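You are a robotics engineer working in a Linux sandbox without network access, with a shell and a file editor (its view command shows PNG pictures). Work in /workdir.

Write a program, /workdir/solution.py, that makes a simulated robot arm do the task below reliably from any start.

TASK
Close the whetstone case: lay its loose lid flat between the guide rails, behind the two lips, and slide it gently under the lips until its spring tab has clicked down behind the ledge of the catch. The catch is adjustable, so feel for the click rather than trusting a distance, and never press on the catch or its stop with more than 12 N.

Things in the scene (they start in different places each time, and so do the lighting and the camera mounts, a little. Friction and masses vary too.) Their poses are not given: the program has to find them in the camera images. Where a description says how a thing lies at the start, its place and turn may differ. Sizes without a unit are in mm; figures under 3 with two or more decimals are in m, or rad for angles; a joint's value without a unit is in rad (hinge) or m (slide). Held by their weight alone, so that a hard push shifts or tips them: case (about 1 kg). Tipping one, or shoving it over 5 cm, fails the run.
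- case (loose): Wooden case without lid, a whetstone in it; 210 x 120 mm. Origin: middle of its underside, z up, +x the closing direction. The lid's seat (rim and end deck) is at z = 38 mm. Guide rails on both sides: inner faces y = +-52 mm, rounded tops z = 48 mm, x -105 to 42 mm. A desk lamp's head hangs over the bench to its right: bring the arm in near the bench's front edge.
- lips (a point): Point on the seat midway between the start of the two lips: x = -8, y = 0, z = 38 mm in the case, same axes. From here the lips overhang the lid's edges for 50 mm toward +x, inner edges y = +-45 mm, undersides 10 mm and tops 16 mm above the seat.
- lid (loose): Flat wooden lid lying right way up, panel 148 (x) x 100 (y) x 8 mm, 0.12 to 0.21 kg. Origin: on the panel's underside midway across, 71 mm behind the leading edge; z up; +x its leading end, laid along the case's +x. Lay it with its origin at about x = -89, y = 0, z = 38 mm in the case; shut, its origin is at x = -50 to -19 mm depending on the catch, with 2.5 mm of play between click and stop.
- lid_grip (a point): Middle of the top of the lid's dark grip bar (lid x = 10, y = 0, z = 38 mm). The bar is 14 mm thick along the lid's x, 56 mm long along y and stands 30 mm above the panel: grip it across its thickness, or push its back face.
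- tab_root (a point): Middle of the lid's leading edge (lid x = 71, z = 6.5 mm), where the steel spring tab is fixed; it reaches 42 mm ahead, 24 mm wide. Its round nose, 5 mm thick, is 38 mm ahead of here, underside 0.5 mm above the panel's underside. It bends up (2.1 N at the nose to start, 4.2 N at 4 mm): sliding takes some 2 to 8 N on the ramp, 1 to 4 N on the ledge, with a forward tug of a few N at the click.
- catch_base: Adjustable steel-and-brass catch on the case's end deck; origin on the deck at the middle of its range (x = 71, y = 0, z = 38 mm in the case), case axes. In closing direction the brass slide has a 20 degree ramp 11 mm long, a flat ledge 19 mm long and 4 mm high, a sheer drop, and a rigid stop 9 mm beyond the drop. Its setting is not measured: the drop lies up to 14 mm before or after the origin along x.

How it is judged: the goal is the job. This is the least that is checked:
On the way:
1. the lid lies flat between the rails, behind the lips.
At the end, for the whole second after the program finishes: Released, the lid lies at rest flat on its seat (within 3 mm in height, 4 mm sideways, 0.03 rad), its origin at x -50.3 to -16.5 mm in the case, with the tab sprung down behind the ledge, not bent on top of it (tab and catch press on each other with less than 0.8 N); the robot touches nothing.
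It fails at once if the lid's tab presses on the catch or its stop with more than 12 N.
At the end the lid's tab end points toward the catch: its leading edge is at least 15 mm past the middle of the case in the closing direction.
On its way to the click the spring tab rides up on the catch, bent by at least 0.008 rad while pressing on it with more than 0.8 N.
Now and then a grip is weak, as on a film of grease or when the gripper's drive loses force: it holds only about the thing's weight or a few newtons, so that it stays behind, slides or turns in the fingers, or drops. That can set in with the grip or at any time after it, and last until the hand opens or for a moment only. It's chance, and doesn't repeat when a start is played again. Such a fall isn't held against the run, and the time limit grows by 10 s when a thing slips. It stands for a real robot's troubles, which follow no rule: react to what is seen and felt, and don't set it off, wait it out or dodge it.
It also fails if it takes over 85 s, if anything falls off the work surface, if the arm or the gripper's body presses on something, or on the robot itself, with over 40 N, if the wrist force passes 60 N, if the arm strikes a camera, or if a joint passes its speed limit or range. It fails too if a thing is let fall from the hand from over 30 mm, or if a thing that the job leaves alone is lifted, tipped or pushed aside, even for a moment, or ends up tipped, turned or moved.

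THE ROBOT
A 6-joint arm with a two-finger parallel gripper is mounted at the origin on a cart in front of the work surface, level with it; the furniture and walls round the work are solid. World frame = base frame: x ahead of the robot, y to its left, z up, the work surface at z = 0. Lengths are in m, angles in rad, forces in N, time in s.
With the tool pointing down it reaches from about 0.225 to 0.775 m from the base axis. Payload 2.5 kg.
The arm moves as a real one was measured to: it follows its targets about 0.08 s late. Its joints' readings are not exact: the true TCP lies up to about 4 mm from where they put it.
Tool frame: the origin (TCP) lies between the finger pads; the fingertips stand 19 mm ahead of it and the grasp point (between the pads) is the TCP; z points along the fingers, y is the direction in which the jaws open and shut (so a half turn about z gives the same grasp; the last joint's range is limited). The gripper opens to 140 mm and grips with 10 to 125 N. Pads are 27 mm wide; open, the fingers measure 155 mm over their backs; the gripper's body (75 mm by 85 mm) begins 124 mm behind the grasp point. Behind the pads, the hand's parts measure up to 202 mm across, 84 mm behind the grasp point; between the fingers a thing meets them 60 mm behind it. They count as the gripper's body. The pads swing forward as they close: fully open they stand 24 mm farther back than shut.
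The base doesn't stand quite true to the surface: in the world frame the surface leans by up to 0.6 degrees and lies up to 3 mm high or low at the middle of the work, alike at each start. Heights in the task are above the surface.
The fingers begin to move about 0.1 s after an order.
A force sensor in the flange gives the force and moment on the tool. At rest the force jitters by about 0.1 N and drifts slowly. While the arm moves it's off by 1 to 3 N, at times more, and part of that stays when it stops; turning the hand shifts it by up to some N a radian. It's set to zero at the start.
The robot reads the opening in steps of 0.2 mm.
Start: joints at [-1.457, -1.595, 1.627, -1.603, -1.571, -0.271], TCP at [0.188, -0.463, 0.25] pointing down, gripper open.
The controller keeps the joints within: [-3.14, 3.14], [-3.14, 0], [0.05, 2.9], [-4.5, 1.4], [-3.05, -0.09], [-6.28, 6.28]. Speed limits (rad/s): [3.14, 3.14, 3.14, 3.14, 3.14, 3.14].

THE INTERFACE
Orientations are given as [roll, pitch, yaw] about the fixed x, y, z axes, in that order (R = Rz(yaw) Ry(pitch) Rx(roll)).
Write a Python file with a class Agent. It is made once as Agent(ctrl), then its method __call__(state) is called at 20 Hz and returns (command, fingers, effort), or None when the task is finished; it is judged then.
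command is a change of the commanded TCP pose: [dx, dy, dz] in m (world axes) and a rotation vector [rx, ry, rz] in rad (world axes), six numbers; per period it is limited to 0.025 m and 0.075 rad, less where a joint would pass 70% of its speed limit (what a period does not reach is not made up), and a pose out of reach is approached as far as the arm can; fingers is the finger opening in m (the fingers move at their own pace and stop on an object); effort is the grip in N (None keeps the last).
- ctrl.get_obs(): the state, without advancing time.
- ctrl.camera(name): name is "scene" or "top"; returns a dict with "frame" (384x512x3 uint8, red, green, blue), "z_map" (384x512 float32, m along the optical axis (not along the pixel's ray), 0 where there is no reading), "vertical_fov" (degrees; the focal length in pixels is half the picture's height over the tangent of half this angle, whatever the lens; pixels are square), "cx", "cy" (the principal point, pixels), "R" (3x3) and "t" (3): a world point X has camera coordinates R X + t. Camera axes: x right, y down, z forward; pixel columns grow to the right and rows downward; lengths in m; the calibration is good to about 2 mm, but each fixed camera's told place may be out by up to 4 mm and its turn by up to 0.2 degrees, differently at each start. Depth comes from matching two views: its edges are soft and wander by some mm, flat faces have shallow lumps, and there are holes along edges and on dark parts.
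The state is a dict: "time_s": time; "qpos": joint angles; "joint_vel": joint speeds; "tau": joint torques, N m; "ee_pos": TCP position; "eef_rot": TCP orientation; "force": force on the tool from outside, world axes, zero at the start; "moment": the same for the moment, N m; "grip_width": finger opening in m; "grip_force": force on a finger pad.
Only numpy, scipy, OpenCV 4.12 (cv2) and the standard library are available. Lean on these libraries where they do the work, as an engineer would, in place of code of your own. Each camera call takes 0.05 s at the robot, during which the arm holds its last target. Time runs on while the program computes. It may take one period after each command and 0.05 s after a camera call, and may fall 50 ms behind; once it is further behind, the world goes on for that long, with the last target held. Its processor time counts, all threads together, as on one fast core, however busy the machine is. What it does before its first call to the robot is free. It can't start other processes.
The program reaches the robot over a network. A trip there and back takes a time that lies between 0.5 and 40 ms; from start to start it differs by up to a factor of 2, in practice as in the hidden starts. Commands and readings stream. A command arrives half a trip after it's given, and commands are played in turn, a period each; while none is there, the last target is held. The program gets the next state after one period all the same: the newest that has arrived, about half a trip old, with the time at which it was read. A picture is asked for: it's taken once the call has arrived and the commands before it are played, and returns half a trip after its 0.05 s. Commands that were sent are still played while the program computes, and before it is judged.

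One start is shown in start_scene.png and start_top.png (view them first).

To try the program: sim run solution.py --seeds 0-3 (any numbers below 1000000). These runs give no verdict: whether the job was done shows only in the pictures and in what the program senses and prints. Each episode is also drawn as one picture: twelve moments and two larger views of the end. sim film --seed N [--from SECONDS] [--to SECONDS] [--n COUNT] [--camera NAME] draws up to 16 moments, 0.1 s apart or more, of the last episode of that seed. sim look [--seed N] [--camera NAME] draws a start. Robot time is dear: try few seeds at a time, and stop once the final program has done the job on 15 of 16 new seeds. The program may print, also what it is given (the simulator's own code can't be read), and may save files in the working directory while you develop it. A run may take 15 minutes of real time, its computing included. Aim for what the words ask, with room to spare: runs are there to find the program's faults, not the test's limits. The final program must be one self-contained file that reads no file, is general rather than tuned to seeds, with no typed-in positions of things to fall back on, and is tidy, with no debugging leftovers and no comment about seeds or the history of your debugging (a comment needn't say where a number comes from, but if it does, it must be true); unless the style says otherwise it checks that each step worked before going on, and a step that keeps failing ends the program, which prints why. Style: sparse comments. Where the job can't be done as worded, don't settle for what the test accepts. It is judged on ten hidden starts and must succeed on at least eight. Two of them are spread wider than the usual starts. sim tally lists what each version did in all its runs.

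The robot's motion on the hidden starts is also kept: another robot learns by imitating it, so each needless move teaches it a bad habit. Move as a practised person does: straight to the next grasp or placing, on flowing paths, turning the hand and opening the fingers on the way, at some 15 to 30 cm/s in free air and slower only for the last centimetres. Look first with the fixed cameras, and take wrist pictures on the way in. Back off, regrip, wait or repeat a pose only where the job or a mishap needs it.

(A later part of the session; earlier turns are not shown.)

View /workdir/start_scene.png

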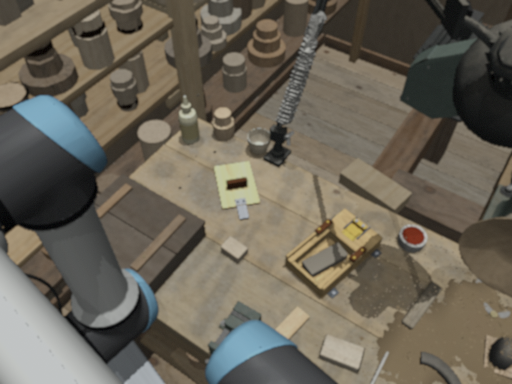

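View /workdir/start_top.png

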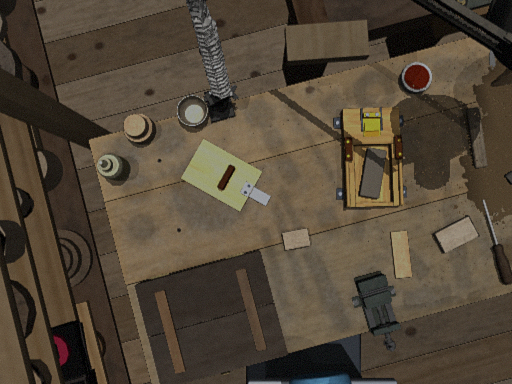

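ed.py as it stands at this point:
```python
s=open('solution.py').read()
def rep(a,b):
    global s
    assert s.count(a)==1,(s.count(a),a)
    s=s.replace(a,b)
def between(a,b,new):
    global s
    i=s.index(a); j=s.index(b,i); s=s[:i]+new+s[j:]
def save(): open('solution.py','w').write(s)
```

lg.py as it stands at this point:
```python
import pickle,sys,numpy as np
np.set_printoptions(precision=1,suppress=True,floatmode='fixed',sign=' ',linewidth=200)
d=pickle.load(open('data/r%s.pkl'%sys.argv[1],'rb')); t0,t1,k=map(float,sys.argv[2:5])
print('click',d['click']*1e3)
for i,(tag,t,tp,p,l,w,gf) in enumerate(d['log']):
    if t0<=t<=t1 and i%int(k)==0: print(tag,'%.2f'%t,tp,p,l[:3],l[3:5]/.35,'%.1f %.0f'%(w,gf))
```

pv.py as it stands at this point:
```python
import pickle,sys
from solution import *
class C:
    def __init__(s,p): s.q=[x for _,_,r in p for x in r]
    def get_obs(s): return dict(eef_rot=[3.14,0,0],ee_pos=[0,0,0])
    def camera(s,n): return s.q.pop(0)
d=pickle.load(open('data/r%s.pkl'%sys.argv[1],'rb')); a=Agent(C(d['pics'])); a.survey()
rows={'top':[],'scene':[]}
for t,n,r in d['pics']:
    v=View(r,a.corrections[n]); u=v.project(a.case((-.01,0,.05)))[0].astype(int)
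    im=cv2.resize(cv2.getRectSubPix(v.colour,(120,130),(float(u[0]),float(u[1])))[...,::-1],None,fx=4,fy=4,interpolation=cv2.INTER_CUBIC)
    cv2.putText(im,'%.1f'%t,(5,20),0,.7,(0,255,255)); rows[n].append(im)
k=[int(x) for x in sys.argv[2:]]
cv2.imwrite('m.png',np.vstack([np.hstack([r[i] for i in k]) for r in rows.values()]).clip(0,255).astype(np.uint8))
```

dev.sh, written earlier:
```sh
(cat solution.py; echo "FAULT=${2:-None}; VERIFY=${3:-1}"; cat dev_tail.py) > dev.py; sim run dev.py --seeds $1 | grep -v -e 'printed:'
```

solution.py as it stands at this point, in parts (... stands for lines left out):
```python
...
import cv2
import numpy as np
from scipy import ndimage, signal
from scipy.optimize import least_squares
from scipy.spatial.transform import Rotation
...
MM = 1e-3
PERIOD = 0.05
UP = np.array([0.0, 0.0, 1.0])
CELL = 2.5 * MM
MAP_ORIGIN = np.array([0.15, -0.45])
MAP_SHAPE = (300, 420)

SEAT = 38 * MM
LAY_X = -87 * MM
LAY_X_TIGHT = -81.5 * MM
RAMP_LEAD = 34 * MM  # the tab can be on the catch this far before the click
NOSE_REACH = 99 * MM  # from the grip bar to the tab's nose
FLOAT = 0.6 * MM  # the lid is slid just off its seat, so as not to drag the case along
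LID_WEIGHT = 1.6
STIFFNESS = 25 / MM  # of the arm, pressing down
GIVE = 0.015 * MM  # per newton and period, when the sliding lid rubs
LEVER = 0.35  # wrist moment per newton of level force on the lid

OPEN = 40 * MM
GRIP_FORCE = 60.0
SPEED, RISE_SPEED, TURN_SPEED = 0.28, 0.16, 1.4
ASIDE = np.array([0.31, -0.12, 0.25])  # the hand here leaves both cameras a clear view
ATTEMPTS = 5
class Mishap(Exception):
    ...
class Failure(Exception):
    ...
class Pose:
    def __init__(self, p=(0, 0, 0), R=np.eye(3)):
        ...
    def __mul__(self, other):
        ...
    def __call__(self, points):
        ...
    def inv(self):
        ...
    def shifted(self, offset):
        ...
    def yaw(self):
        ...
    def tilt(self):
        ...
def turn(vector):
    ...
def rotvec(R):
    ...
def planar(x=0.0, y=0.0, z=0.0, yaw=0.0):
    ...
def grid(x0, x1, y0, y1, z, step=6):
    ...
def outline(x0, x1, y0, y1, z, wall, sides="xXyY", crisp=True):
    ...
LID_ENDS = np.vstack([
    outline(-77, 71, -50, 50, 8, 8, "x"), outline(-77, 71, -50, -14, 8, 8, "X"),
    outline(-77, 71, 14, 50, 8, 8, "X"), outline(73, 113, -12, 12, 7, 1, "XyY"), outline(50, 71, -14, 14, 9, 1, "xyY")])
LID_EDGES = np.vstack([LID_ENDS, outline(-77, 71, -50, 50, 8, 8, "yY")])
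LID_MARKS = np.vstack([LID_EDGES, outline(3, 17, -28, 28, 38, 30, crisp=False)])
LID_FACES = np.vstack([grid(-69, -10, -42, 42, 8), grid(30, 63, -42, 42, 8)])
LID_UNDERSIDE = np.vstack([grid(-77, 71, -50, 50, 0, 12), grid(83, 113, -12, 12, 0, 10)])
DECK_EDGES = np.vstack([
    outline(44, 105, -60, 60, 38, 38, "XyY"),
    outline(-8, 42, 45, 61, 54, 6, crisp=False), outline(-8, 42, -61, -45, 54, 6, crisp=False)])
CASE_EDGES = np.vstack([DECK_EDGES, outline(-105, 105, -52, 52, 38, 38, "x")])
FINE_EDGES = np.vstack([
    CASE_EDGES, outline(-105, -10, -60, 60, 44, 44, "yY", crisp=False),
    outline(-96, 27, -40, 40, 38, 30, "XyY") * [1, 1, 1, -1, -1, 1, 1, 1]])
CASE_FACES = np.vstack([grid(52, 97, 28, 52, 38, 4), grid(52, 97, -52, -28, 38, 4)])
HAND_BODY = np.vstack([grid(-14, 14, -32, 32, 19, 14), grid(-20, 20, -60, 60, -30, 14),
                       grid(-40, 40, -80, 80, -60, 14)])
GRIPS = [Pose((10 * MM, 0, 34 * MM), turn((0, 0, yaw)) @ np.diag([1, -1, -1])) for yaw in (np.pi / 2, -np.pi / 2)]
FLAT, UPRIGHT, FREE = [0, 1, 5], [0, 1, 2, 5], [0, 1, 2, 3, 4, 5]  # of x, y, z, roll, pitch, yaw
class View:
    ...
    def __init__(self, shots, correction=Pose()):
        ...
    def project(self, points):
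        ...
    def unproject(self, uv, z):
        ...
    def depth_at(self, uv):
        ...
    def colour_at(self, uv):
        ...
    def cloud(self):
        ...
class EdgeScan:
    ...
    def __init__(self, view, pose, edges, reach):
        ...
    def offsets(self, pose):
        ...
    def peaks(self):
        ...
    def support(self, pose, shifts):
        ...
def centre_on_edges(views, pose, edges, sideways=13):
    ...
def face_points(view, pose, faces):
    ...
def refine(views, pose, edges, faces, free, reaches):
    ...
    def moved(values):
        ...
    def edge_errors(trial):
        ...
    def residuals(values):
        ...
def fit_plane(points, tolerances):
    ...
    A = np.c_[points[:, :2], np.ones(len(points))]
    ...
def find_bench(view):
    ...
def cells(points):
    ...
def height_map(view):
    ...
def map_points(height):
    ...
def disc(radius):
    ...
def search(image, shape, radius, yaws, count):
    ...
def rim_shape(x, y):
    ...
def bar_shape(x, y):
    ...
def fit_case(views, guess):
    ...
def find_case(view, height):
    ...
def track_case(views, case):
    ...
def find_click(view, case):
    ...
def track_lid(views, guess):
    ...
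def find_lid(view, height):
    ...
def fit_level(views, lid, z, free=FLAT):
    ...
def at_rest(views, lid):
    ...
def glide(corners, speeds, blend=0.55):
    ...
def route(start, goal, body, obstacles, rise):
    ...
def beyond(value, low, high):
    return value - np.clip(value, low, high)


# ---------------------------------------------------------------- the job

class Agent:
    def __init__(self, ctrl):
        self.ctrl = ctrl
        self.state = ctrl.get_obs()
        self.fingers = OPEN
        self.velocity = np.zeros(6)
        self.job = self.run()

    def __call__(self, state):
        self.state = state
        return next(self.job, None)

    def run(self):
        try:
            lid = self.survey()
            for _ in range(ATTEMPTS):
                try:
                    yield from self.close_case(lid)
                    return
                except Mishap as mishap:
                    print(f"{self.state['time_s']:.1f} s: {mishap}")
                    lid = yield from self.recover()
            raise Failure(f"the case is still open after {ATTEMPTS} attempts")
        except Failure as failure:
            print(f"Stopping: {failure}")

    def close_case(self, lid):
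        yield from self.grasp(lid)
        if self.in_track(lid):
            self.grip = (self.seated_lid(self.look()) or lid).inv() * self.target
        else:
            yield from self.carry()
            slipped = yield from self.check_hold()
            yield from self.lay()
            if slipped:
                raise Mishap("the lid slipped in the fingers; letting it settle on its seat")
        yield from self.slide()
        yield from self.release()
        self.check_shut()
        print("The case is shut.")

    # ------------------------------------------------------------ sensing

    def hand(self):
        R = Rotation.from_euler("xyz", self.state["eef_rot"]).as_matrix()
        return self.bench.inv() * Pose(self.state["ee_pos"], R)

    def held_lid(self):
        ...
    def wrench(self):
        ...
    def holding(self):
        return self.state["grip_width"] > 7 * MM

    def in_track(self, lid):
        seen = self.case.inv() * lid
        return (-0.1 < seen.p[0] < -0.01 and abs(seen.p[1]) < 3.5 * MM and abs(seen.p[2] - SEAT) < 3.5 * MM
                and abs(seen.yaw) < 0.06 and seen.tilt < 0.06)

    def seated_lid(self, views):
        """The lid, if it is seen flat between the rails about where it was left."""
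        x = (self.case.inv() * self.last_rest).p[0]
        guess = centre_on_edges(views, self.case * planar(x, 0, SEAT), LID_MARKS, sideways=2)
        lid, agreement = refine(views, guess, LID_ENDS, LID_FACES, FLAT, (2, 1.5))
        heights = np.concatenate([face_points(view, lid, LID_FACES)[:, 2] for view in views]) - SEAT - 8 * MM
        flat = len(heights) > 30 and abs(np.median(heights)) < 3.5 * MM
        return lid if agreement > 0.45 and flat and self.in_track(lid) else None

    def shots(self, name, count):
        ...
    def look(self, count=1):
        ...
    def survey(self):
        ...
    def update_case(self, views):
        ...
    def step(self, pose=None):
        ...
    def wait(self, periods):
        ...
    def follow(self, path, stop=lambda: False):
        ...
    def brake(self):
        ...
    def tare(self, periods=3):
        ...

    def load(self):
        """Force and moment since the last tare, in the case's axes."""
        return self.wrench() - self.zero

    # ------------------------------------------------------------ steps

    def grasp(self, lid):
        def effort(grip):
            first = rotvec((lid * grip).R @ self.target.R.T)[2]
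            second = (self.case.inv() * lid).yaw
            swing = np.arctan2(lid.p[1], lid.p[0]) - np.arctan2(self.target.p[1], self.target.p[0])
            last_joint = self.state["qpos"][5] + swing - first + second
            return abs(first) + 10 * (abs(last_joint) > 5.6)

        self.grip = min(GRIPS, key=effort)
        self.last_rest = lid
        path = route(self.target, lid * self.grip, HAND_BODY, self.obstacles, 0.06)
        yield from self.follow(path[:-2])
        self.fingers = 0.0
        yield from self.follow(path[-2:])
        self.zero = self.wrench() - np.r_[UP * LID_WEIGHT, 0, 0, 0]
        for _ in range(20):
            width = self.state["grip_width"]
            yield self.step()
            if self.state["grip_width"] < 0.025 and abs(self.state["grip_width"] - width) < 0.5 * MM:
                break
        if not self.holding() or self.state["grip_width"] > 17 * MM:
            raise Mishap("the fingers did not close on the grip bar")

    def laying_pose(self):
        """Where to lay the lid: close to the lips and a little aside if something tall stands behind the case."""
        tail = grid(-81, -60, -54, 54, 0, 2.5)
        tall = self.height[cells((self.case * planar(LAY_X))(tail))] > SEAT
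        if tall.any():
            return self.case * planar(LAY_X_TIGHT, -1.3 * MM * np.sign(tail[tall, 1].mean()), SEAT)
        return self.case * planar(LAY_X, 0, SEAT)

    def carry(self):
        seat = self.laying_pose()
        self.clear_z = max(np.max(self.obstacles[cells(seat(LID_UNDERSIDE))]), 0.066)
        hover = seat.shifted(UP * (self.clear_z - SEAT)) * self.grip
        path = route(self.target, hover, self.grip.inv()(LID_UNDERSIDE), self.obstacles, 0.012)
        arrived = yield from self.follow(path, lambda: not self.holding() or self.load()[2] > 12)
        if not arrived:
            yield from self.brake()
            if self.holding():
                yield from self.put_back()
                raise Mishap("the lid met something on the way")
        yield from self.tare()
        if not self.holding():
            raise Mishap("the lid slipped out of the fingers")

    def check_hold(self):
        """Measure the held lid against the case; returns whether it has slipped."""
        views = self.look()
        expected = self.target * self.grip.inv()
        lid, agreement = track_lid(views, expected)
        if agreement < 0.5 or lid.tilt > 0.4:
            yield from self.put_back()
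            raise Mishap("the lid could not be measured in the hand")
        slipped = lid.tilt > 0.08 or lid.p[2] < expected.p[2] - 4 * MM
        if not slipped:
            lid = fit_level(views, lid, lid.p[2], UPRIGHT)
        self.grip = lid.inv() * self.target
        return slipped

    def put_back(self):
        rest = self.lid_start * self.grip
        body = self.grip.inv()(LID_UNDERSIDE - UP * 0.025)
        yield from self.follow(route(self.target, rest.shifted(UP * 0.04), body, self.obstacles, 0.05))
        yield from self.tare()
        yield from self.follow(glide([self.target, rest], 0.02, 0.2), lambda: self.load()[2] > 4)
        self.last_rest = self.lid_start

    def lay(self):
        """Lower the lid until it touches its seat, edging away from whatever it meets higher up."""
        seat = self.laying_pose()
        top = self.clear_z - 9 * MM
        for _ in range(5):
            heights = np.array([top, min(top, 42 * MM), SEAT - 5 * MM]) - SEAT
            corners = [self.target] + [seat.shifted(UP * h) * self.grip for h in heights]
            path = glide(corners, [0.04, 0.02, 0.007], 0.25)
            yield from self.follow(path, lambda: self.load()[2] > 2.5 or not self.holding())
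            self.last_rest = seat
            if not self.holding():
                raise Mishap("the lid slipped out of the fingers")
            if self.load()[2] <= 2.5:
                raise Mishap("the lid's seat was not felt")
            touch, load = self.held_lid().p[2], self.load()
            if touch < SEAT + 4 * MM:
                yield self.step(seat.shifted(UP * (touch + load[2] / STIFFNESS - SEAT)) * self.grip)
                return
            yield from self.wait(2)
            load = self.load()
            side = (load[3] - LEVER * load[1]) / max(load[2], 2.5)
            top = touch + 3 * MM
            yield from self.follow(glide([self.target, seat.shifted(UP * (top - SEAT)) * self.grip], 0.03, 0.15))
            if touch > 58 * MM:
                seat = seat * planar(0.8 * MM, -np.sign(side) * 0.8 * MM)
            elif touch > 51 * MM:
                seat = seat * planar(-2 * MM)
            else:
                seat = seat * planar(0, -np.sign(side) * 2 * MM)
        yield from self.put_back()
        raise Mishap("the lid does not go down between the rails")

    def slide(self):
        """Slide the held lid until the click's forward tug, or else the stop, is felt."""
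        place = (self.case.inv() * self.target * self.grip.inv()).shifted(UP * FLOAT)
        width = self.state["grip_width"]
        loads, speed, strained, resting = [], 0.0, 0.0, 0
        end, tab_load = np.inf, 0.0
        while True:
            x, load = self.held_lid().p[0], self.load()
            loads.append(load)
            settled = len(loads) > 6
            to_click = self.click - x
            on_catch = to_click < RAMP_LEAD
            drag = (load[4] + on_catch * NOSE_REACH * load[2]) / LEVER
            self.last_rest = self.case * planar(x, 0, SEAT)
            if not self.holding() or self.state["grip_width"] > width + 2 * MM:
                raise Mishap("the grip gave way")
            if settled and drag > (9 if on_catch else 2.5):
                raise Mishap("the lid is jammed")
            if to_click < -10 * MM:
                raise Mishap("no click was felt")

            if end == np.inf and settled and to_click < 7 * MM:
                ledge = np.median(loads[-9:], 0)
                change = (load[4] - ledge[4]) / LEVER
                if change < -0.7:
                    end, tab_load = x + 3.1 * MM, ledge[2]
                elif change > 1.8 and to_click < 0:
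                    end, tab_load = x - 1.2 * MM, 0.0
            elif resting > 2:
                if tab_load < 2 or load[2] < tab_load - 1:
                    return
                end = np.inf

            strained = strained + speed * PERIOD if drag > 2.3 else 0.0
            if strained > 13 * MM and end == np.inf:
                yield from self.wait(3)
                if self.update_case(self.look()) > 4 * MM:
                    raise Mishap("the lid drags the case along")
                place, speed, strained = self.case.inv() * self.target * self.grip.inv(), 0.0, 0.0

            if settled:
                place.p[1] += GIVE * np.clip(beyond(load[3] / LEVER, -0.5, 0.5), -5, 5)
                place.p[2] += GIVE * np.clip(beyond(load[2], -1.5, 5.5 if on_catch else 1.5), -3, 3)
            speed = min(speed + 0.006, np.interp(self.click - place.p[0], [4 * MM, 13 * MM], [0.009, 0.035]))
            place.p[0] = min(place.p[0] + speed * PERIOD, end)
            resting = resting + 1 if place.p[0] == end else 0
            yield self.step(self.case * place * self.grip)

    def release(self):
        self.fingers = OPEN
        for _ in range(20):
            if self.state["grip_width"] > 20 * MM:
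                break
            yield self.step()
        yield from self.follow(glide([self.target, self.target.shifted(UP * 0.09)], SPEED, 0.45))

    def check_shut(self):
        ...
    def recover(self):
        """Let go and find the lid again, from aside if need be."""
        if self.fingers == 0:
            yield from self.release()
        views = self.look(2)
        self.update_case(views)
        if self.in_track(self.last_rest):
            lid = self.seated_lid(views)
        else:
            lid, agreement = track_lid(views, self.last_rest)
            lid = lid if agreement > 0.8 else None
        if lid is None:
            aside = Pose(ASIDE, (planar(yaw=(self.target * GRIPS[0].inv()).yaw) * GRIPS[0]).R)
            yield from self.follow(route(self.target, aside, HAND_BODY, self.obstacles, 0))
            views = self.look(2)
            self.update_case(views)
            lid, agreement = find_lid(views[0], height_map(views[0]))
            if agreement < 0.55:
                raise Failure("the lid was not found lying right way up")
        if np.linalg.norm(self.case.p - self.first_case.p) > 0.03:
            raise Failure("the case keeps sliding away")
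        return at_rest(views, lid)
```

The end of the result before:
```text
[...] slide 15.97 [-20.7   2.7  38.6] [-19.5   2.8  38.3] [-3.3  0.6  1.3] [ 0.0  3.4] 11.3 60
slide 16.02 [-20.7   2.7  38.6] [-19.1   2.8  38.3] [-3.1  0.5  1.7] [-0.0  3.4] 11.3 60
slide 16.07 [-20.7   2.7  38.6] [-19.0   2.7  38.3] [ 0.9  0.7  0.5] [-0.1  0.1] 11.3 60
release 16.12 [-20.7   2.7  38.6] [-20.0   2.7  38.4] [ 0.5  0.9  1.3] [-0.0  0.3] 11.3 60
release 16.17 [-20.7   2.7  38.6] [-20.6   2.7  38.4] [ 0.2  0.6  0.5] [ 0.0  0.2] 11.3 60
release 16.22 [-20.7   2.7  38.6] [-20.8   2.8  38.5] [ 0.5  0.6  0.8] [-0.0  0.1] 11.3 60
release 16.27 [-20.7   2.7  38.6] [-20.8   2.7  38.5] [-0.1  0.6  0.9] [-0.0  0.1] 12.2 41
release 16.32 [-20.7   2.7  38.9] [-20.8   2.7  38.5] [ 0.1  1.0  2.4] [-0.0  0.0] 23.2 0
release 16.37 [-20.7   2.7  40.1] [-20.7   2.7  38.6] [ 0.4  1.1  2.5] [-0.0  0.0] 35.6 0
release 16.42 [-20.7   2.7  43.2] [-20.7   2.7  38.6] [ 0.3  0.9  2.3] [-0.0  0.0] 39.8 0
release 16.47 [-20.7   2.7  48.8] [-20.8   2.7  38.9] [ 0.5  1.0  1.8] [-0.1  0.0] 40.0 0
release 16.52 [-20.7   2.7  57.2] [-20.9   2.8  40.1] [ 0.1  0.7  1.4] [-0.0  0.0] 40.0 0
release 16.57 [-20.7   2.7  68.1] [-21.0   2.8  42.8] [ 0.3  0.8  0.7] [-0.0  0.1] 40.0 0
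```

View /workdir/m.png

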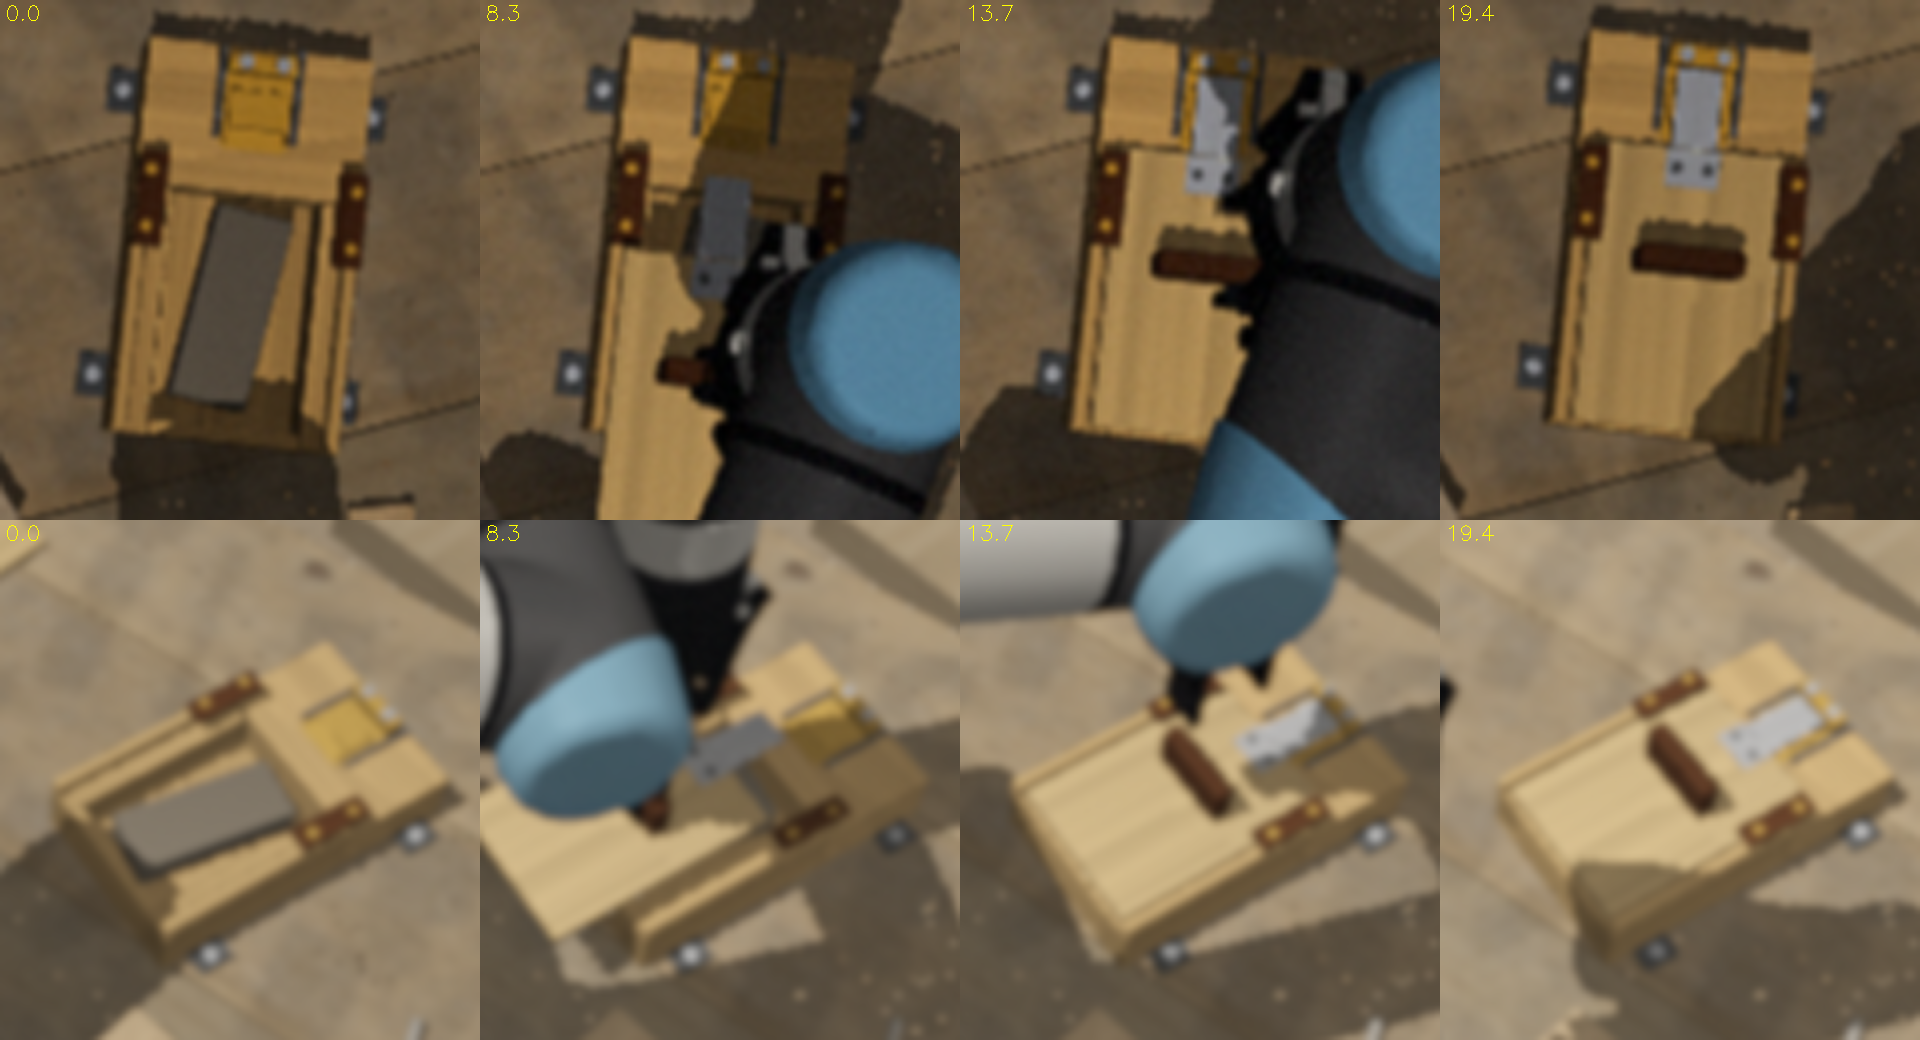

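```bash
cd /workdir; python3 - <<'E'
from ed import *
between("    def close_case","    # ------------------------------------------------------------ sensing",'''    def close_case(self, lid):
        if self.in_track(lid):
            yield from self.grasp_seated(lid)
        else:
            yield from self.grasp(lid, closing=OPEN)
            yield from self.carry()
            yield from self.lay()
        yield from self.slide()
        yield from self.release()
        self.check_shut()
        print("The case is shut.")

''')
rep("agreement > 0.45 and flat","agreement > 0.3 and flat")
rep("abs(seen.p[1]) < 3.5 * MM","abs(seen.p[1]) < 4 * MM")
rep("    def grasp(self, lid):\n",'    def grasp(self, lid, closing):\n        """Come down on the grip bar and close the fingers by `closing` a period."""\n')
between("        self.fingers = 0.0\n","        if not self.holding() or self.state[\"grip_width\"] > 17",'''        self.zero = self.wrench() - np.r_[UP * LID_WEIGHT, 0, 0, 0]
        for i in range(40):
            self.fingers = max(self.fingers - closing, 0.0)
            width = self.state["grip_width"]
            yield self.step(path[min(i - 2, -1)])
            if self.fingers == 0 and width < 0.025 and abs(self.state["grip_width"] - width) < 0.5 * MM:
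                break
''')
rep('''    def laying_pose''','''    def grasp_seated(self, lid):
        """Close slowly on a lid between the rails, as its tab may be at the catch."""
        x = (self.case.inv() * lid).p[0]
        yield from self.grasp(self.case * planar(x - self.overreach, 0, SEAT), closing=1.5 * MM)
        views = self.look()
        self.update_case(views)
        self.grip = (self.seated_lid(views) or lid).inv() * self.target

    def laying_pose''')
rep("        self.velocity = np.zeros(6)\n","        self.velocity = np.zeros(6)\n        self.overreach = 0.0  # how far the cameras see the hand ahead of its readings, along the case\n")
rep('''        self.grip = lid.inv() * self.target
        return slipped''','''        self.grip = lid.inv() * self.target
        if not slipped:
            self.overreach = GRIPS[0].p[0] - self.grip.p[0]
        return slipped''')
between("    def lay(self)","    def slide",'''    def lay(self):
        """Lower the lid until it touches its seat, edging away from whatever it meets higher up."""
        seat = self.laying_pose()
        slipped = yield from self.check_hold()
        top = self.clear_z - 9 * MM
        for _ in range(5):
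            heights = np.array([top, min(top, 42 * MM), SEAT - 4 * MM]) - SEAT
            corners = [self.target] + [seat.shifted(UP * h) * self.grip for h in heights]
            path = glide(corners, [0.04, 0.02, 0.007], 0.25)
            yield from self.follow(path, lambda: self.load()[2] > TOUCH or not self.holding())
            self.last_rest = seat
            z, load = self.held_lid().p[2], self.load()
            if not self.holding():
                raise Mishap("the lid slipped out of the fingers")
            if load[2] <= TOUCH:
                raise Mishap("the lid's seat was not felt")
            if z < SEAT + 4 * MM:
                yield self.step(seat.shifted(UP * (z + load[2] / STIFFNESS - SEAT)) * self.grip)
                if slipped:
                    raise Mishap("the lid slipped in the fingers; letting it settle on its seat")
                return

            yield from self.wait(2)
            load = self.load()
            side = np.sign(load[3] - LEVER * load[1])
            yield from self.follow(glide([self.target, self.target.shifted(UP * 5 * MM)], 0.03, 0.15))
            yield from self.wait(2)
            if (yield from self.check_hold()):
                slipped = True
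            elif z > 58 * MM:  # something behind the case
                seat = seat * planar(0.8 * MM, -side * 0.8 * MM)
            elif z > 51 * MM:  # the lips
                seat = seat * planar(-2 * MM)
            else:  # a rail
                seat = seat * planar(0, -side * 2 * MM)
            top = self.held_lid().p[2]
        yield from self.put_back()
        raise Mishap("the lid does not go down between the rails")

''')
rep("LID_WEIGHT = 1.6\n","LID_WEIGHT = 1.6\nTOUCH = 2.5\n")
rep('''        width = self.state["grip_width"]
        loads,''','''        loads,''')
rep('''if not self.holding() or self.state["grip_width"] > width + 2 * MM:''','''if not self.holding():''')
rep('''if not self.holding() or self.state["grip_width"] > 17 * MM:''','''if not self.holding():''')
rep('''return self.state["grip_width"] > 7 * MM''','''return 7 * MM < self.state["grip_width"] < 17 * MM''')
rep('''        yield from self.follow(glide([self.target, self.target.shifted(UP * 0.09)], SPEED, 0.45))''','''        rise = max(self.last_rest.p[2] + 0.125 - self.target.p[2], 0.02)
        yield from self.follow(glide([self.target, self.target.shifted(UP * rise)], SPEED, 0.45))''')
rep("agreement > 0.8 else","agreement > 0.6 else")
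save()
E
bash dev.sh 204-204 "('slide',1,70,.0145)";bash dev.sh 205-205 "('slide',28,8,.02)"; bash dev.sh 206-206 "('lay',8,2,.0148)"; bash dev.sh 207-207 "('carry',36,5,.02)"
```

```text
seed 204: ran (15.99 s, 0.67 s of it while the program computed)
  peaks (forces smoothed over 0.04 s; joint_speed as a share of its limit): {'wrist_N': 6.36, 'joint_speed': 0.52}
      find_lid 0.98 [560.  243.8  -0.1] [-68.7   1. ] case [612.4 -13.7   0. ] -17
      t6.9 track agree 0.96 guess [-87.   0.  66.] seen [-82.7  -2.2  66.5] [ 1.3 -0.7  0.2] click -43.8 case moved [0. 0. 0.]
      t12.0 seated agree 0.89 [-42.1  -0.2  38. ] yaw 0.3 dz -0.0 past click 1.7 case moved [0. 0. 0.]
    The case is shut.
      VERIFY 0.92 0.86 [-42.8  -0.7  38. ] [0.  0.  0.5] past click 1.0 case moved [-0.   0.3  0. ]
      log 612_243
       lay 1.8s end [-87.    0.   38.6] Fz -0.3..4.8 last 4.8 My/L -0.1..1.0 Mx/L -0.1..-0.0
       slide 2.2s end [-42.1   0.   39.3] Fz 0.6..4.4 last 2.0 My/L -0.7..2.2 Mx/L -0.1..0.0
seed 204 drawn, picture: /workdir/pics/film_28_204.png
1 run
seed 205: ran (25.36 s, 0.61 s of it while the program computed)
  peaks (forces smoothed over 0.04 s; joint_speed as a share of its limit): {'wrist_N': 7.28, 'joint_speed': 0.39}
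      find_lid 0.99 [503.  338.6   0.3] [130.6   0.2] case [538.2  20.6   0. ] -3
      t8.3 track agree 0.62 guess [-87.  -0.  66.] seen [-85.4   3.6  66.7] [ 1.8 -0.4  0. ] click -25.2 case moved [0. 0. 0.]
    11.8 s: the grip gave way
      t12.6 seated agree 0.45 [-39.3   1.4  38. ] yaw -0.4 dz 0.5 past click -14.0 case moved [0. 0. 0.]
      t15.2 seated agree 0.48 [-37.8   0.5  38. ] yaw 0.0 dz 0.9 past click -12.5 case moved [0. 0. 0.]
    15.6 s: the grip gave way
      t16.4 seated agree 0.49 [-37.7   1.1  38. ] yaw -0.2 dz 0.7 past click -12.4 case moved [0. 0. 0.]
      t19.0 seated agree 0.51 [-35.6   0.5  38. ] yaw 0.1 dz 0.3 past click -10.3 case moved [0. 0. 0.]
      t21.4 seated agree 0.43 [-26.3  -0.8  38. ] yaw 0.9 dz 0.1 past click -1.0 case moved [0. 0. 0.]
    The case is shut.
      VERIFY 0.88 0.82 [-26.3   0.2  38. ] [0.  0.  0.1] past click -1.0 case moved [-0.2 -0.2  0. ]
      log 538_338
       lay 1.8s end [-87.1   0.1  38.2] Fz -0.6..5.0 last 5.0 My/L -0.1..1.2 Mx/L -0.2..0.5
       slide 3.0s end [-24.    0.5  38.5] Fz -0.8..5.4 last 1.6 My/L -0.7..1.2 Mx/L -0.1..0.1
seed 205 drawn, picture: /workdir/pics/film_29_205.png
1 run
seed 206: ran (20.73 s, 0.76 s of it while the program computed)
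  peaks (forces smoothed over 0.04 s; joint_speed as a share of its limit): {'wrist_N': 40.86, 'joint_speed': 0.24}
      find_lid 0.99 [558.6 310.3   0.2] [22.6  1.2] case [635.9  -7.9   0. ] 14
      t7.6 track agree 0.92 guess [-87.   0.  66.] seen [-86.3  -0.3  67.8] [ 2.6 -1.7 -0. ] click -47.5 case moved [0. 0. 0.]
      t8.9 track agree 0.86 guess [-87.    0.   56.3] seen [-86.7   0.2  42.5] [ 1.7 -0.8  0.2] click -47.5 case moved [0. 0. 0.]
    9.7 s: the lid slipped in the fingers; letting it settle on its seat
      t10.6 seated agree 0.78 [-86.3  -0.7  38. ] yaw 1.4 dz -0.2 past click -38.8 case moved [0. 0. 0.]
      t13.3 seated agree 0.98 [-85.9  -1.   38. ] yaw 1.2 dz -0.1 past click -38.4 case moved [0. 0. 0.]
      t16.5 seated agree 0.84 [-46.7   0.8  38. ] yaw 0.4 dz 0.2 past click 0.8 case moved [0. 0. 0.]
    The case is shut.
      VERIFY 0.95 0.91 [-46.2   0.4  38. ] [0.  0.  0.5] past click 1.3 case moved [-0.4  0.1  0. ]
      log 635_310
       lay 1.8s end [-87.   0.  40.] Fz -1.0..42.2 last 5.3 My/L -2.5..12.2 Mx/L -0.5..6.1
       slide 2.1s end [-46.2  -1.   38.5] Fz -0.3..6.0 last 0.5 My/L -1.6..1.8 Mx/L -0.0..0.2
seed 206 drawn, picture: /workdir/pics/film_30_206.png
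1 run
seed 207: ran (23.62 s, 0.75 s of it while the program computed)
  peaks (forces smoothed over 0.04 s; joint_speed as a share of its limit): {'wrist_N': 9.39, 'joint_speed': 0.34}
      find_lid 0.95 [616.3 179.4   0.8] [109.6   1.7] case [633.  -34.1   0. ] 11
    7.1 s: the lid slipped out of the fingers
      t7.8 track agree 0.24 guess [ 24.4 212.8   0. ] seen [ 36.8 223.5  -7.6] [-0.3  0.3 97.9] click -34.5 case moved [0. 0. 0.]
      find_lid 0.97 [555.  -37.3  42.9] [18.3  5.9] case [633.  -34.1   0. ] 11
      t14.2 track agree 0.85 guess [-87.   0.  66.] seen [-85.6   0.6  66.3] [ 2.1 -0.2 -0. ] click -34.5 case moved [0. 0. 0.]
      t19.4 seated agree 0.86 [-33.6   0.6  38. ] yaw 0.1 dz 0.3 past click 0.9 case moved [0. 0. 0.]
    The case is shut.
      VERIFY 0.85 0.89 [-33.4  -0.7  38. ] [0. 0. 1.] past click 1.1 case moved [-0.1  0.3  0. ]
      log 633_179
       lay 1.8s end [-87.   -0.   38.5] Fz -0.5..8.2 last 8.2 My/L -0.0..1.7 Mx/L -0.1..0.9
       slide 2.4s end [-34.1   0.   39.4] Fz -0.9..3.5 last -0.9 My/L -2.7..1.0 Mx/L -0.1..0.1
seed 207 drawn, picture: /workdir/pics/film_31_207.png
1 run
```

```bash
cd /workdir; python3 lg.py 538_338 18.0 20.8 1; python3 lg.py 612_243 9.3 11.4 1;  python3 pv.py 538_338 0 1 -2 -1
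```

View /workdir/m.png

```text
click -25.25
grasp_seated 18.02 [-39.2  -0.0  38.0] [-39.2   0.0  38.0] [ 0.3  0.2  2.4] [-0.0  0.0] 33.3 0
grasp_seated 18.07 [-39.2  -0.0  38.0] [-39.2  -0.0  38.0] [ 0.6  0.2  2.3] [-0.0 -0.0] 32.0 0
grasp_seated 18.12 [-39.2  -0.0  38.0] [-39.2   0.0  38.0] [ 0.5  0.1  2.2] [-0.0 -0.0] 30.4 0
grasp_seated 18.18 [-39.2  -0.0  38.0] [-39.2   0.0  38.0] [ 0.4  0.2  2.6] [-0.0 -0.0] 29.0 0
grasp_seated 18.23 [-39.2  -0.0  38.0] [-39.2   0.0  38.0] [ 0.6 -0.1  2.3] [-0.0 -0.0] 27.4 0
grasp_seated 18.27 [-39.2  -0.0  38.0] [-39.2  -0.0  38.0] [ 0.3  0.2  2.5] [-0.0 -0.0] 25.8 0
grasp_seated 18.32 [-39.2  -0.0  38.0] [-39.2  -0.0  38.0] [ 0.3 -0.1  2.7] [-0.0 -0.0] 24.4 0
grasp_seated 18.38 [-39.2  -0.0  38.0] [-39.2   0.0  38.0] [ 0.4  0.2  2.1] [-0.0 -0.0] 22.8 0
grasp_seated 18.43 [-39.2  -0.0  38.0] [-39.2  -0.0  38.0] [ 0.5  0.2  2.1] [-0.0 -0.0] 21.4 0
grasp_seated 18.48 [-39.2  -0.0  38.0] [-39.2  -0.0  38.0] [ 0.7  0.1  2.4] [-0.0  0.0] 19.8 0
grasp_seated 18.52 [-39.2  -0.0  38.0] [-39.2   0.0  38.0] [ 0.5 -0.0  2.4] [-0.0 -0.0] 18.4 0
grasp_seated 18.57 [-39.2  -0.0  38.0] [-39.2   0.0  38.0] [ 0.5  0.3  2.2] [-0.0 -0.0] 16.8 0
grasp_seated 18.62 [-39.2  -0.0  38.0] [-39.3  -0.0  38.0] [-3.0 -0.1  3.7] [-0.1  2.6] 15.4 1
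grasp_seated 18.68 [-39.2  -0.0  38.0] [-39.4  -0.0  38.0] [-3.7 -0.0  3.7] [-0.2  1.6] 14.0 3
grasp_seated 18.73 [-39.2  -0.0  38.0] [-39.2  -0.0  38.0] [-0.2 -0.2  3.9] [-0.0  0.2] 12.9 21
grasp_seated 18.77 [-39.2  -0.0  38.0] [-39.2  -0.0  38.1] [-0.5 -0.1  5.0] [ 0.0  0.5] 12.2 38
grasp_seated 18.82 [-39.2  -0.0  38.0] [-39.1  -0.0  38.1] [-0.6 -0.0  5.6] [ 0.1  0.8] 11.3 56
grasp_seated 18.88 [-39.2  -0.0  38.0] [-39.1  -0.0  38.2] [-1.0  0.0  5.3] [ 0.1  0.9] 11.0 59
grasp_seated 18.93 [-39.2  -0.0  38.0] [-39.1  -0.0  38.2] [-0.6 -0.1  5.3] [ 0.0  0.9] 11.0 59
grasp_seated 18.98 [-39.2  -0.0  38.0] [-39.1  -0.0  38.2] [-0.8 -0.2  5.4] [ 0.1  0.9] 11.0 59
slide 19.02 [-35.3   0.5  38.6] [-35.5   0.5  38.2] [-0.9  0.2  5.2] [ 0.0  0.9] 11.0 59
slide 19.26 [-34.7   0.5  38.6] [-35.5   0.5  38.2] [-0.7 -0.2  5.4] [ 0.0  0.9] 11.0 59
slide 19.31 [-33.8   0.5  38.6] [-35.5   0.5  38.2] [-1.0 -0.0  4.3] [-0.0  0.7] 11.0 59
slide 19.36 [-32.7   0.5  38.6] [-35.4   0.5  38.4] [-1.3 -0.1  0.9] [-0.1  1.2] 11.0 58
slide 19.41 [-31.7   0.5  38.6] [-35.0   0.5  38.4] [-1.8  0.1  0.8] [-0.1  1.2] 11.0 58
slide 19.46 [-30.9   0.5  38.6] [-34.2   0.5  38.4] [-1.7  0.1  0.8] [-0.0  1.2] 11.0 58
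slide 19.51 [-30.2   0.5  38.6] [-33.2   0.5  38.4] [-1.3  0.1  1.4] [-0.1  1.0] 11.0 58
slide 19.56 [-29.6   0.5  38.6] [-32.2   0.5  38.4] [-1.3 -0.0  1.0] [-0.1  0.9] 11.0 58
slide 19.61 [-29.1   0.5  38.6] [-31.4   0.5  38.5] [-1.1 -0.1  1.1] [-0.1  0.8] 11.0 58
slide 19.66 [-28.7   0.5  38.6] [-30.6   0.5  38.4] [-0.8  0.2  1.5] [-0.0  0.8] 11.0 58
slide 19.71 [-28.2   0.5  38.6] [-30.0   0.5  38.4] [-0.9 -0.2  1.2] [-0.0  0.8] 11.0 58
slide 19.76 [-27.8   0.5  38.6] [-29.5   0.5  38.4] [-0.7  0.5  0.9] [-0.0  0.8] 11.0 58
slide 19.81 [-27.3   0.5  38.6] [-29.0   0.5  38.4] [-1.0  0.3  1.5] [-0.0  0.8] 11.0 58
slide 19.86 [-26.9   0.5  38.6] [-28.6   0.5  38.5] [-0.8  0.3  1.6] [-0.1  0.8] 11.0 58
slide 19.91 [-26.4   0.5  38.6] [-28.1   0.5  38.5] [-1.2  0.3  1.8] [-0.0  0.8] 11.0 58
slide 19.96 [-26.0   0.5  38.6] [-27.7   0.5  38.5] [-1.1  0.0  1.9] [-0.0  0.8] 11.0 58
slide 20.01 [-25.5   0.5  38.6] [-27.2   0.5  38.5] [-0.7  0.6  1.6] [-0.1  0.6] 11.0 58
slide 20.06 [-25.1   0.5  38.6] [-26.7   0.5  38.5] [-0.3  0.4  1.6] [-0.0  0.1] 11.0 59
slide 20.11 [-24.6   0.5  38.6] [-26.2   0.5  38.5] [ 0.3  0.5  0.7] [-0.0 -0.3] 11.0 59
slide 20.16 [-24.2   0.5  38.6] [-25.7   0.5  38.5] [ 1.1  0.7  0.5] [-0.0 -0.7] 12.7 26
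slide 20.21 [-23.7   0.5  38.6] [-25.2   0.5  38.5] [ 1.2  0.3  0.9] [-0.0 -0.7] 12.9 22
slide 20.26 [-23.6   0.5  38.6] [-24.8   0.5  38.5] [ 0.8  0.3  0.5] [-0.0 -0.3] 12.9 22
slide 20.31 [-23.6   0.5  38.6] [-24.4   0.5  38.5] [ 0.2  0.7  0.6] [-0.0  0.0] 12.9 22
slide 20.36 [-23.6   0.5  38.6] [-24.0   0.5  38.5] [ 0.1  0.3  1.6] [-0.1  0.2] 12.9 21
release 20.41 [-23.6   0.5  38.6] [-23.8   0.5  38.5] [-0.3  0.6  1.8] [-0.0  0.6] 12.9 21
release 20.46 [-23.6   0.5  38.6] [-23.8   0.5  38.5] [-0.3  0.4  1.9] [-0.1  0.5] 12.9 21
release 20.51 [-23.6   0.5  38.6] [-23.8   0.5  38.5] [ 0.2  0.2  1.6] [-0.1  0.5] 12.9 21
release 20.56 [-23.6   0.5  38.6] [-23.8   0.5  38.5] [ 0.1  0.2  2.2] [-0.0  0.4] 13.8 7
release 20.61 [-23.6   0.5  38.9] [-23.7   0.5  38.5] [ 0.0  0.8  2.9] [-0.0  0.0] 24.8 0
release 20.66 [-23.6   0.5  40.1] [-23.6   0.5  38.6] [-0.1  0.2  2.9] [-0.0  0.0] 37.3 0
release 20.71 [-23.6   0.5  43.2] [-23.6   0.5  38.6] [-0.2  0.5  2.8] [-0.0  0.0] 40.0 0
release 20.76 [-23.6   0.5  48.8] [-23.7   0.5  38.9] [ 0.2  0.5  2.2] [-0.1  0.0] 40.0 0
click -43.75000000000001
slide 9.33 [-72.0   0.0  39.3] [-77.1   0.0  39.3] [ 0.0 -0.1  1.5] [-0.1  0.4] 14.5 0
slide 9.38 [-70.3  -0.0  39.3] [-75.4   0.0  39.3] [-0.2  0.0  1.0] [-0.0  0.4] 14.5 0
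slide 9.43 [-68.5   0.0  39.3] [-73.6   0.0  39.3] [-0.2 -0.8  2.1] [-0.0  0.8] 14.5 0
slide 9.48 [-66.8   0.0  39.3] [-71.9   0.0  39.3] [-0.5 -0.6  2.4] [-0.0  0.8] 14.5 0
slide 9.53 [-65.0  -0.0  39.3] [-70.1   0.0  39.4] [-1.3 -0.0  2.3] [-0.0  0.8] 14.5 0
slide 9.58 [-63.3  -0.0  39.3] [-68.4   0.0  39.4] [-0.8  0.2  2.7] [-0.1  0.8] 14.5 0
slide 9.63 [-61.5   0.0  39.3] [-66.7   0.0  39.4] [-1.6 -0.4  4.4] [-0.0  2.1] 14.5 1
slide 9.68 [-59.7  -0.0  39.3] [-64.9   0.0  39.4] [-2.7 -0.2  3.3] [-0.0  2.2] 14.5 1
slide 9.73 [-58.0  -0.0  39.3] [-63.2   0.0  39.4] [-1.3  0.1  3.8] [-0.0  1.5] 14.5 1
slide 9.78 [-56.2   0.0  39.3] [-61.4   0.0  39.4] [-1.1 -0.2  3.7] [-0.1  1.4] 14.5 1
slide 9.83 [-54.6  -0.0  39.3] [-59.7   0.0  39.4] [-1.1 -0.6  3.7] [-0.1  1.4] 14.5 1
slide 9.88 [-53.1   0.0  39.3] [-57.9   0.0  39.4] [-1.3 -0.2  3.2] [-0.0  1.4] 14.5 1
slide 9.93 [-51.9  -0.0  39.3] [-56.2   0.0  39.4] [-1.5  0.1  3.1] [-0.1  1.5] 14.5 1
slide 9.98 [-50.9  -0.0  39.3] [-54.6   0.0  39.4] [-2.1  0.1  2.7] [-0.0  1.4] 14.5 1
slide 10.03 [-50.0   0.0  39.3] [-53.2   0.0  39.4] [-1.7 -0.2  2.7] [-0.0  1.4] 14.5 1
slide 10.08 [-49.2   0.0  39.3] [-52.0   0.0  39.4] [-1.9 -0.8  2.8] [-0.1  1.4] 14.5 1
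slide 10.13 [-48.5   0.0  39.3] [-50.9   0.0  39.4] [-1.6 -0.7  3.5] [-0.0  1.3] 14.5 1
slide 10.18 [-48.0  -0.0  39.3] [-50.0   0.0  39.4] [-1.6 -0.4  2.9] [-0.1  1.3] 14.5 1
slide 10.23 [-47.5   0.0  39.3] [-49.3   0.0  39.4] [-1.7 -0.4  3.3] [-0.1  1.3] 14.5 1
slide 10.28 [-47.0  -0.0  39.3] [-48.6   0.0  39.4] [-1.6 -0.1  3.3] [-0.0  1.3] 14.5 1
slide 10.33 [-46.6   0.0  39.3] [-48.0   0.0  39.4] [-1.9  0.2  3.1] [-0.0  1.3] 14.5 1
slide 10.38 [-46.1  -0.0  39.3] [-47.5   0.0  39.4] [-1.8 -0.1  3.0] [-0.0  1.3] 14.5 1
slide 10.43 [-45.7  -0.0  39.3] [-47.1   0.0  39.4] [-1.6 -0.1  2.9] [ 0.0  1.3] 14.5 1
slide 10.48 [-45.2   0.0  39.3] [-46.6   0.0  39.4] [-1.5 -0.3  2.9] [-0.0  1.3] 14.5 1
slide 10.53 [-44.8  -0.0  39.3] [-46.2   0.0  39.4] [-1.5 -0.0  3.1] [-0.0  1.4] 14.5 1
slide 10.58 [-44.3   0.0  39.3] [-45.7   0.0  39.4] [-1.4 -0.1  3.1] [-0.0  1.1] 14.5 1
slide 10.63 [-43.9  -0.0  39.3] [-45.3   0.0  39.4] [-1.2  0.1  2.6] [-0.0  0.8] 14.5 0
slide 10.68 [-43.4  -0.0  39.3] [-44.8   0.0  39.4] [-0.4  0.3  2.4] [-0.0  0.3] 14.5 0
slide 10.73 [-43.0   0.0  39.3] [-44.3   0.0  39.4] [ 0.0  0.1  1.9] [-0.0 -0.1] 14.5 0
slide 10.78 [-42.5  -0.0  39.3] [-43.8  -0.0  39.4] [ 0.6 -0.2  1.5] [-0.1 -0.3] 14.5 0
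slide 10.83 [-42.1   0.0  39.3] [-43.4  -0.0  39.4] [ 1.2  0.3  1.2] [-0.0 -0.7] 14.5 0
slide 10.88 [-41.7  -0.0  39.3] [-42.9  -0.0  39.3] [ 0.4 -0.7  1.7] [-0.1 -0.1] 14.5 0
slide 10.93 [-41.7  -0.0  39.3] [-42.5  -0.0  39.3] [-0.1 -0.6  2.0] [-0.1  0.5] 14.5 0
slide 10.98 [-41.7  -0.0  39.3] [-42.1   0.0  39.3] [ 0.1 -0.3  2.0] [-0.1  0.4] 14.5 0
release 11.03 [-41.7  -0.0  39.3] [-41.8   0.0  39.3] [-0.1 -0.4  1.9] [-0.1  0.4] 14.5 0
release 11.08 [-41.7  -0.0  39.3] [-41.8   0.0  39.3] [-0.3 -0.8  1.9] [-0.1  0.5] 14.5 0
release 11.13 [-41.7  -0.0  39.3] [-41.7   0.0  39.3] [ 0.0 -0.6  2.0] [-0.1  0.5] 14.5 0
release 11.18 [-41.7  -0.0  39.3] [-41.7   0.0  39.3] [ 0.4 -0.8  1.4] [-0.1 -0.0] 18.6 0
release 11.23 [-41.7  -0.0  39.6] [-41.7   0.0  39.3] [ 0.3 -0.5  1.5] [-0.1 -0.0] 30.6 0
release 11.28 [-41.7  -0.0  40.9] [-41.7   0.0  39.3] [ 0.1 -0.6  1.1] [-0.1 -0.0] 39.6 0
release 11.33 [-41.7  -0.0  43.9] [-41.7   0.0  39.4] [ 0.2 -0.2  1.3] [-0.1 -0.0] 40.0 0
release 11.38 [-41.7  -0.0  49.5] [-41.8  -0.0  39.9] [ 0.4 -0.2  1.1] [-0.1 -0.1] 40.0 0
```

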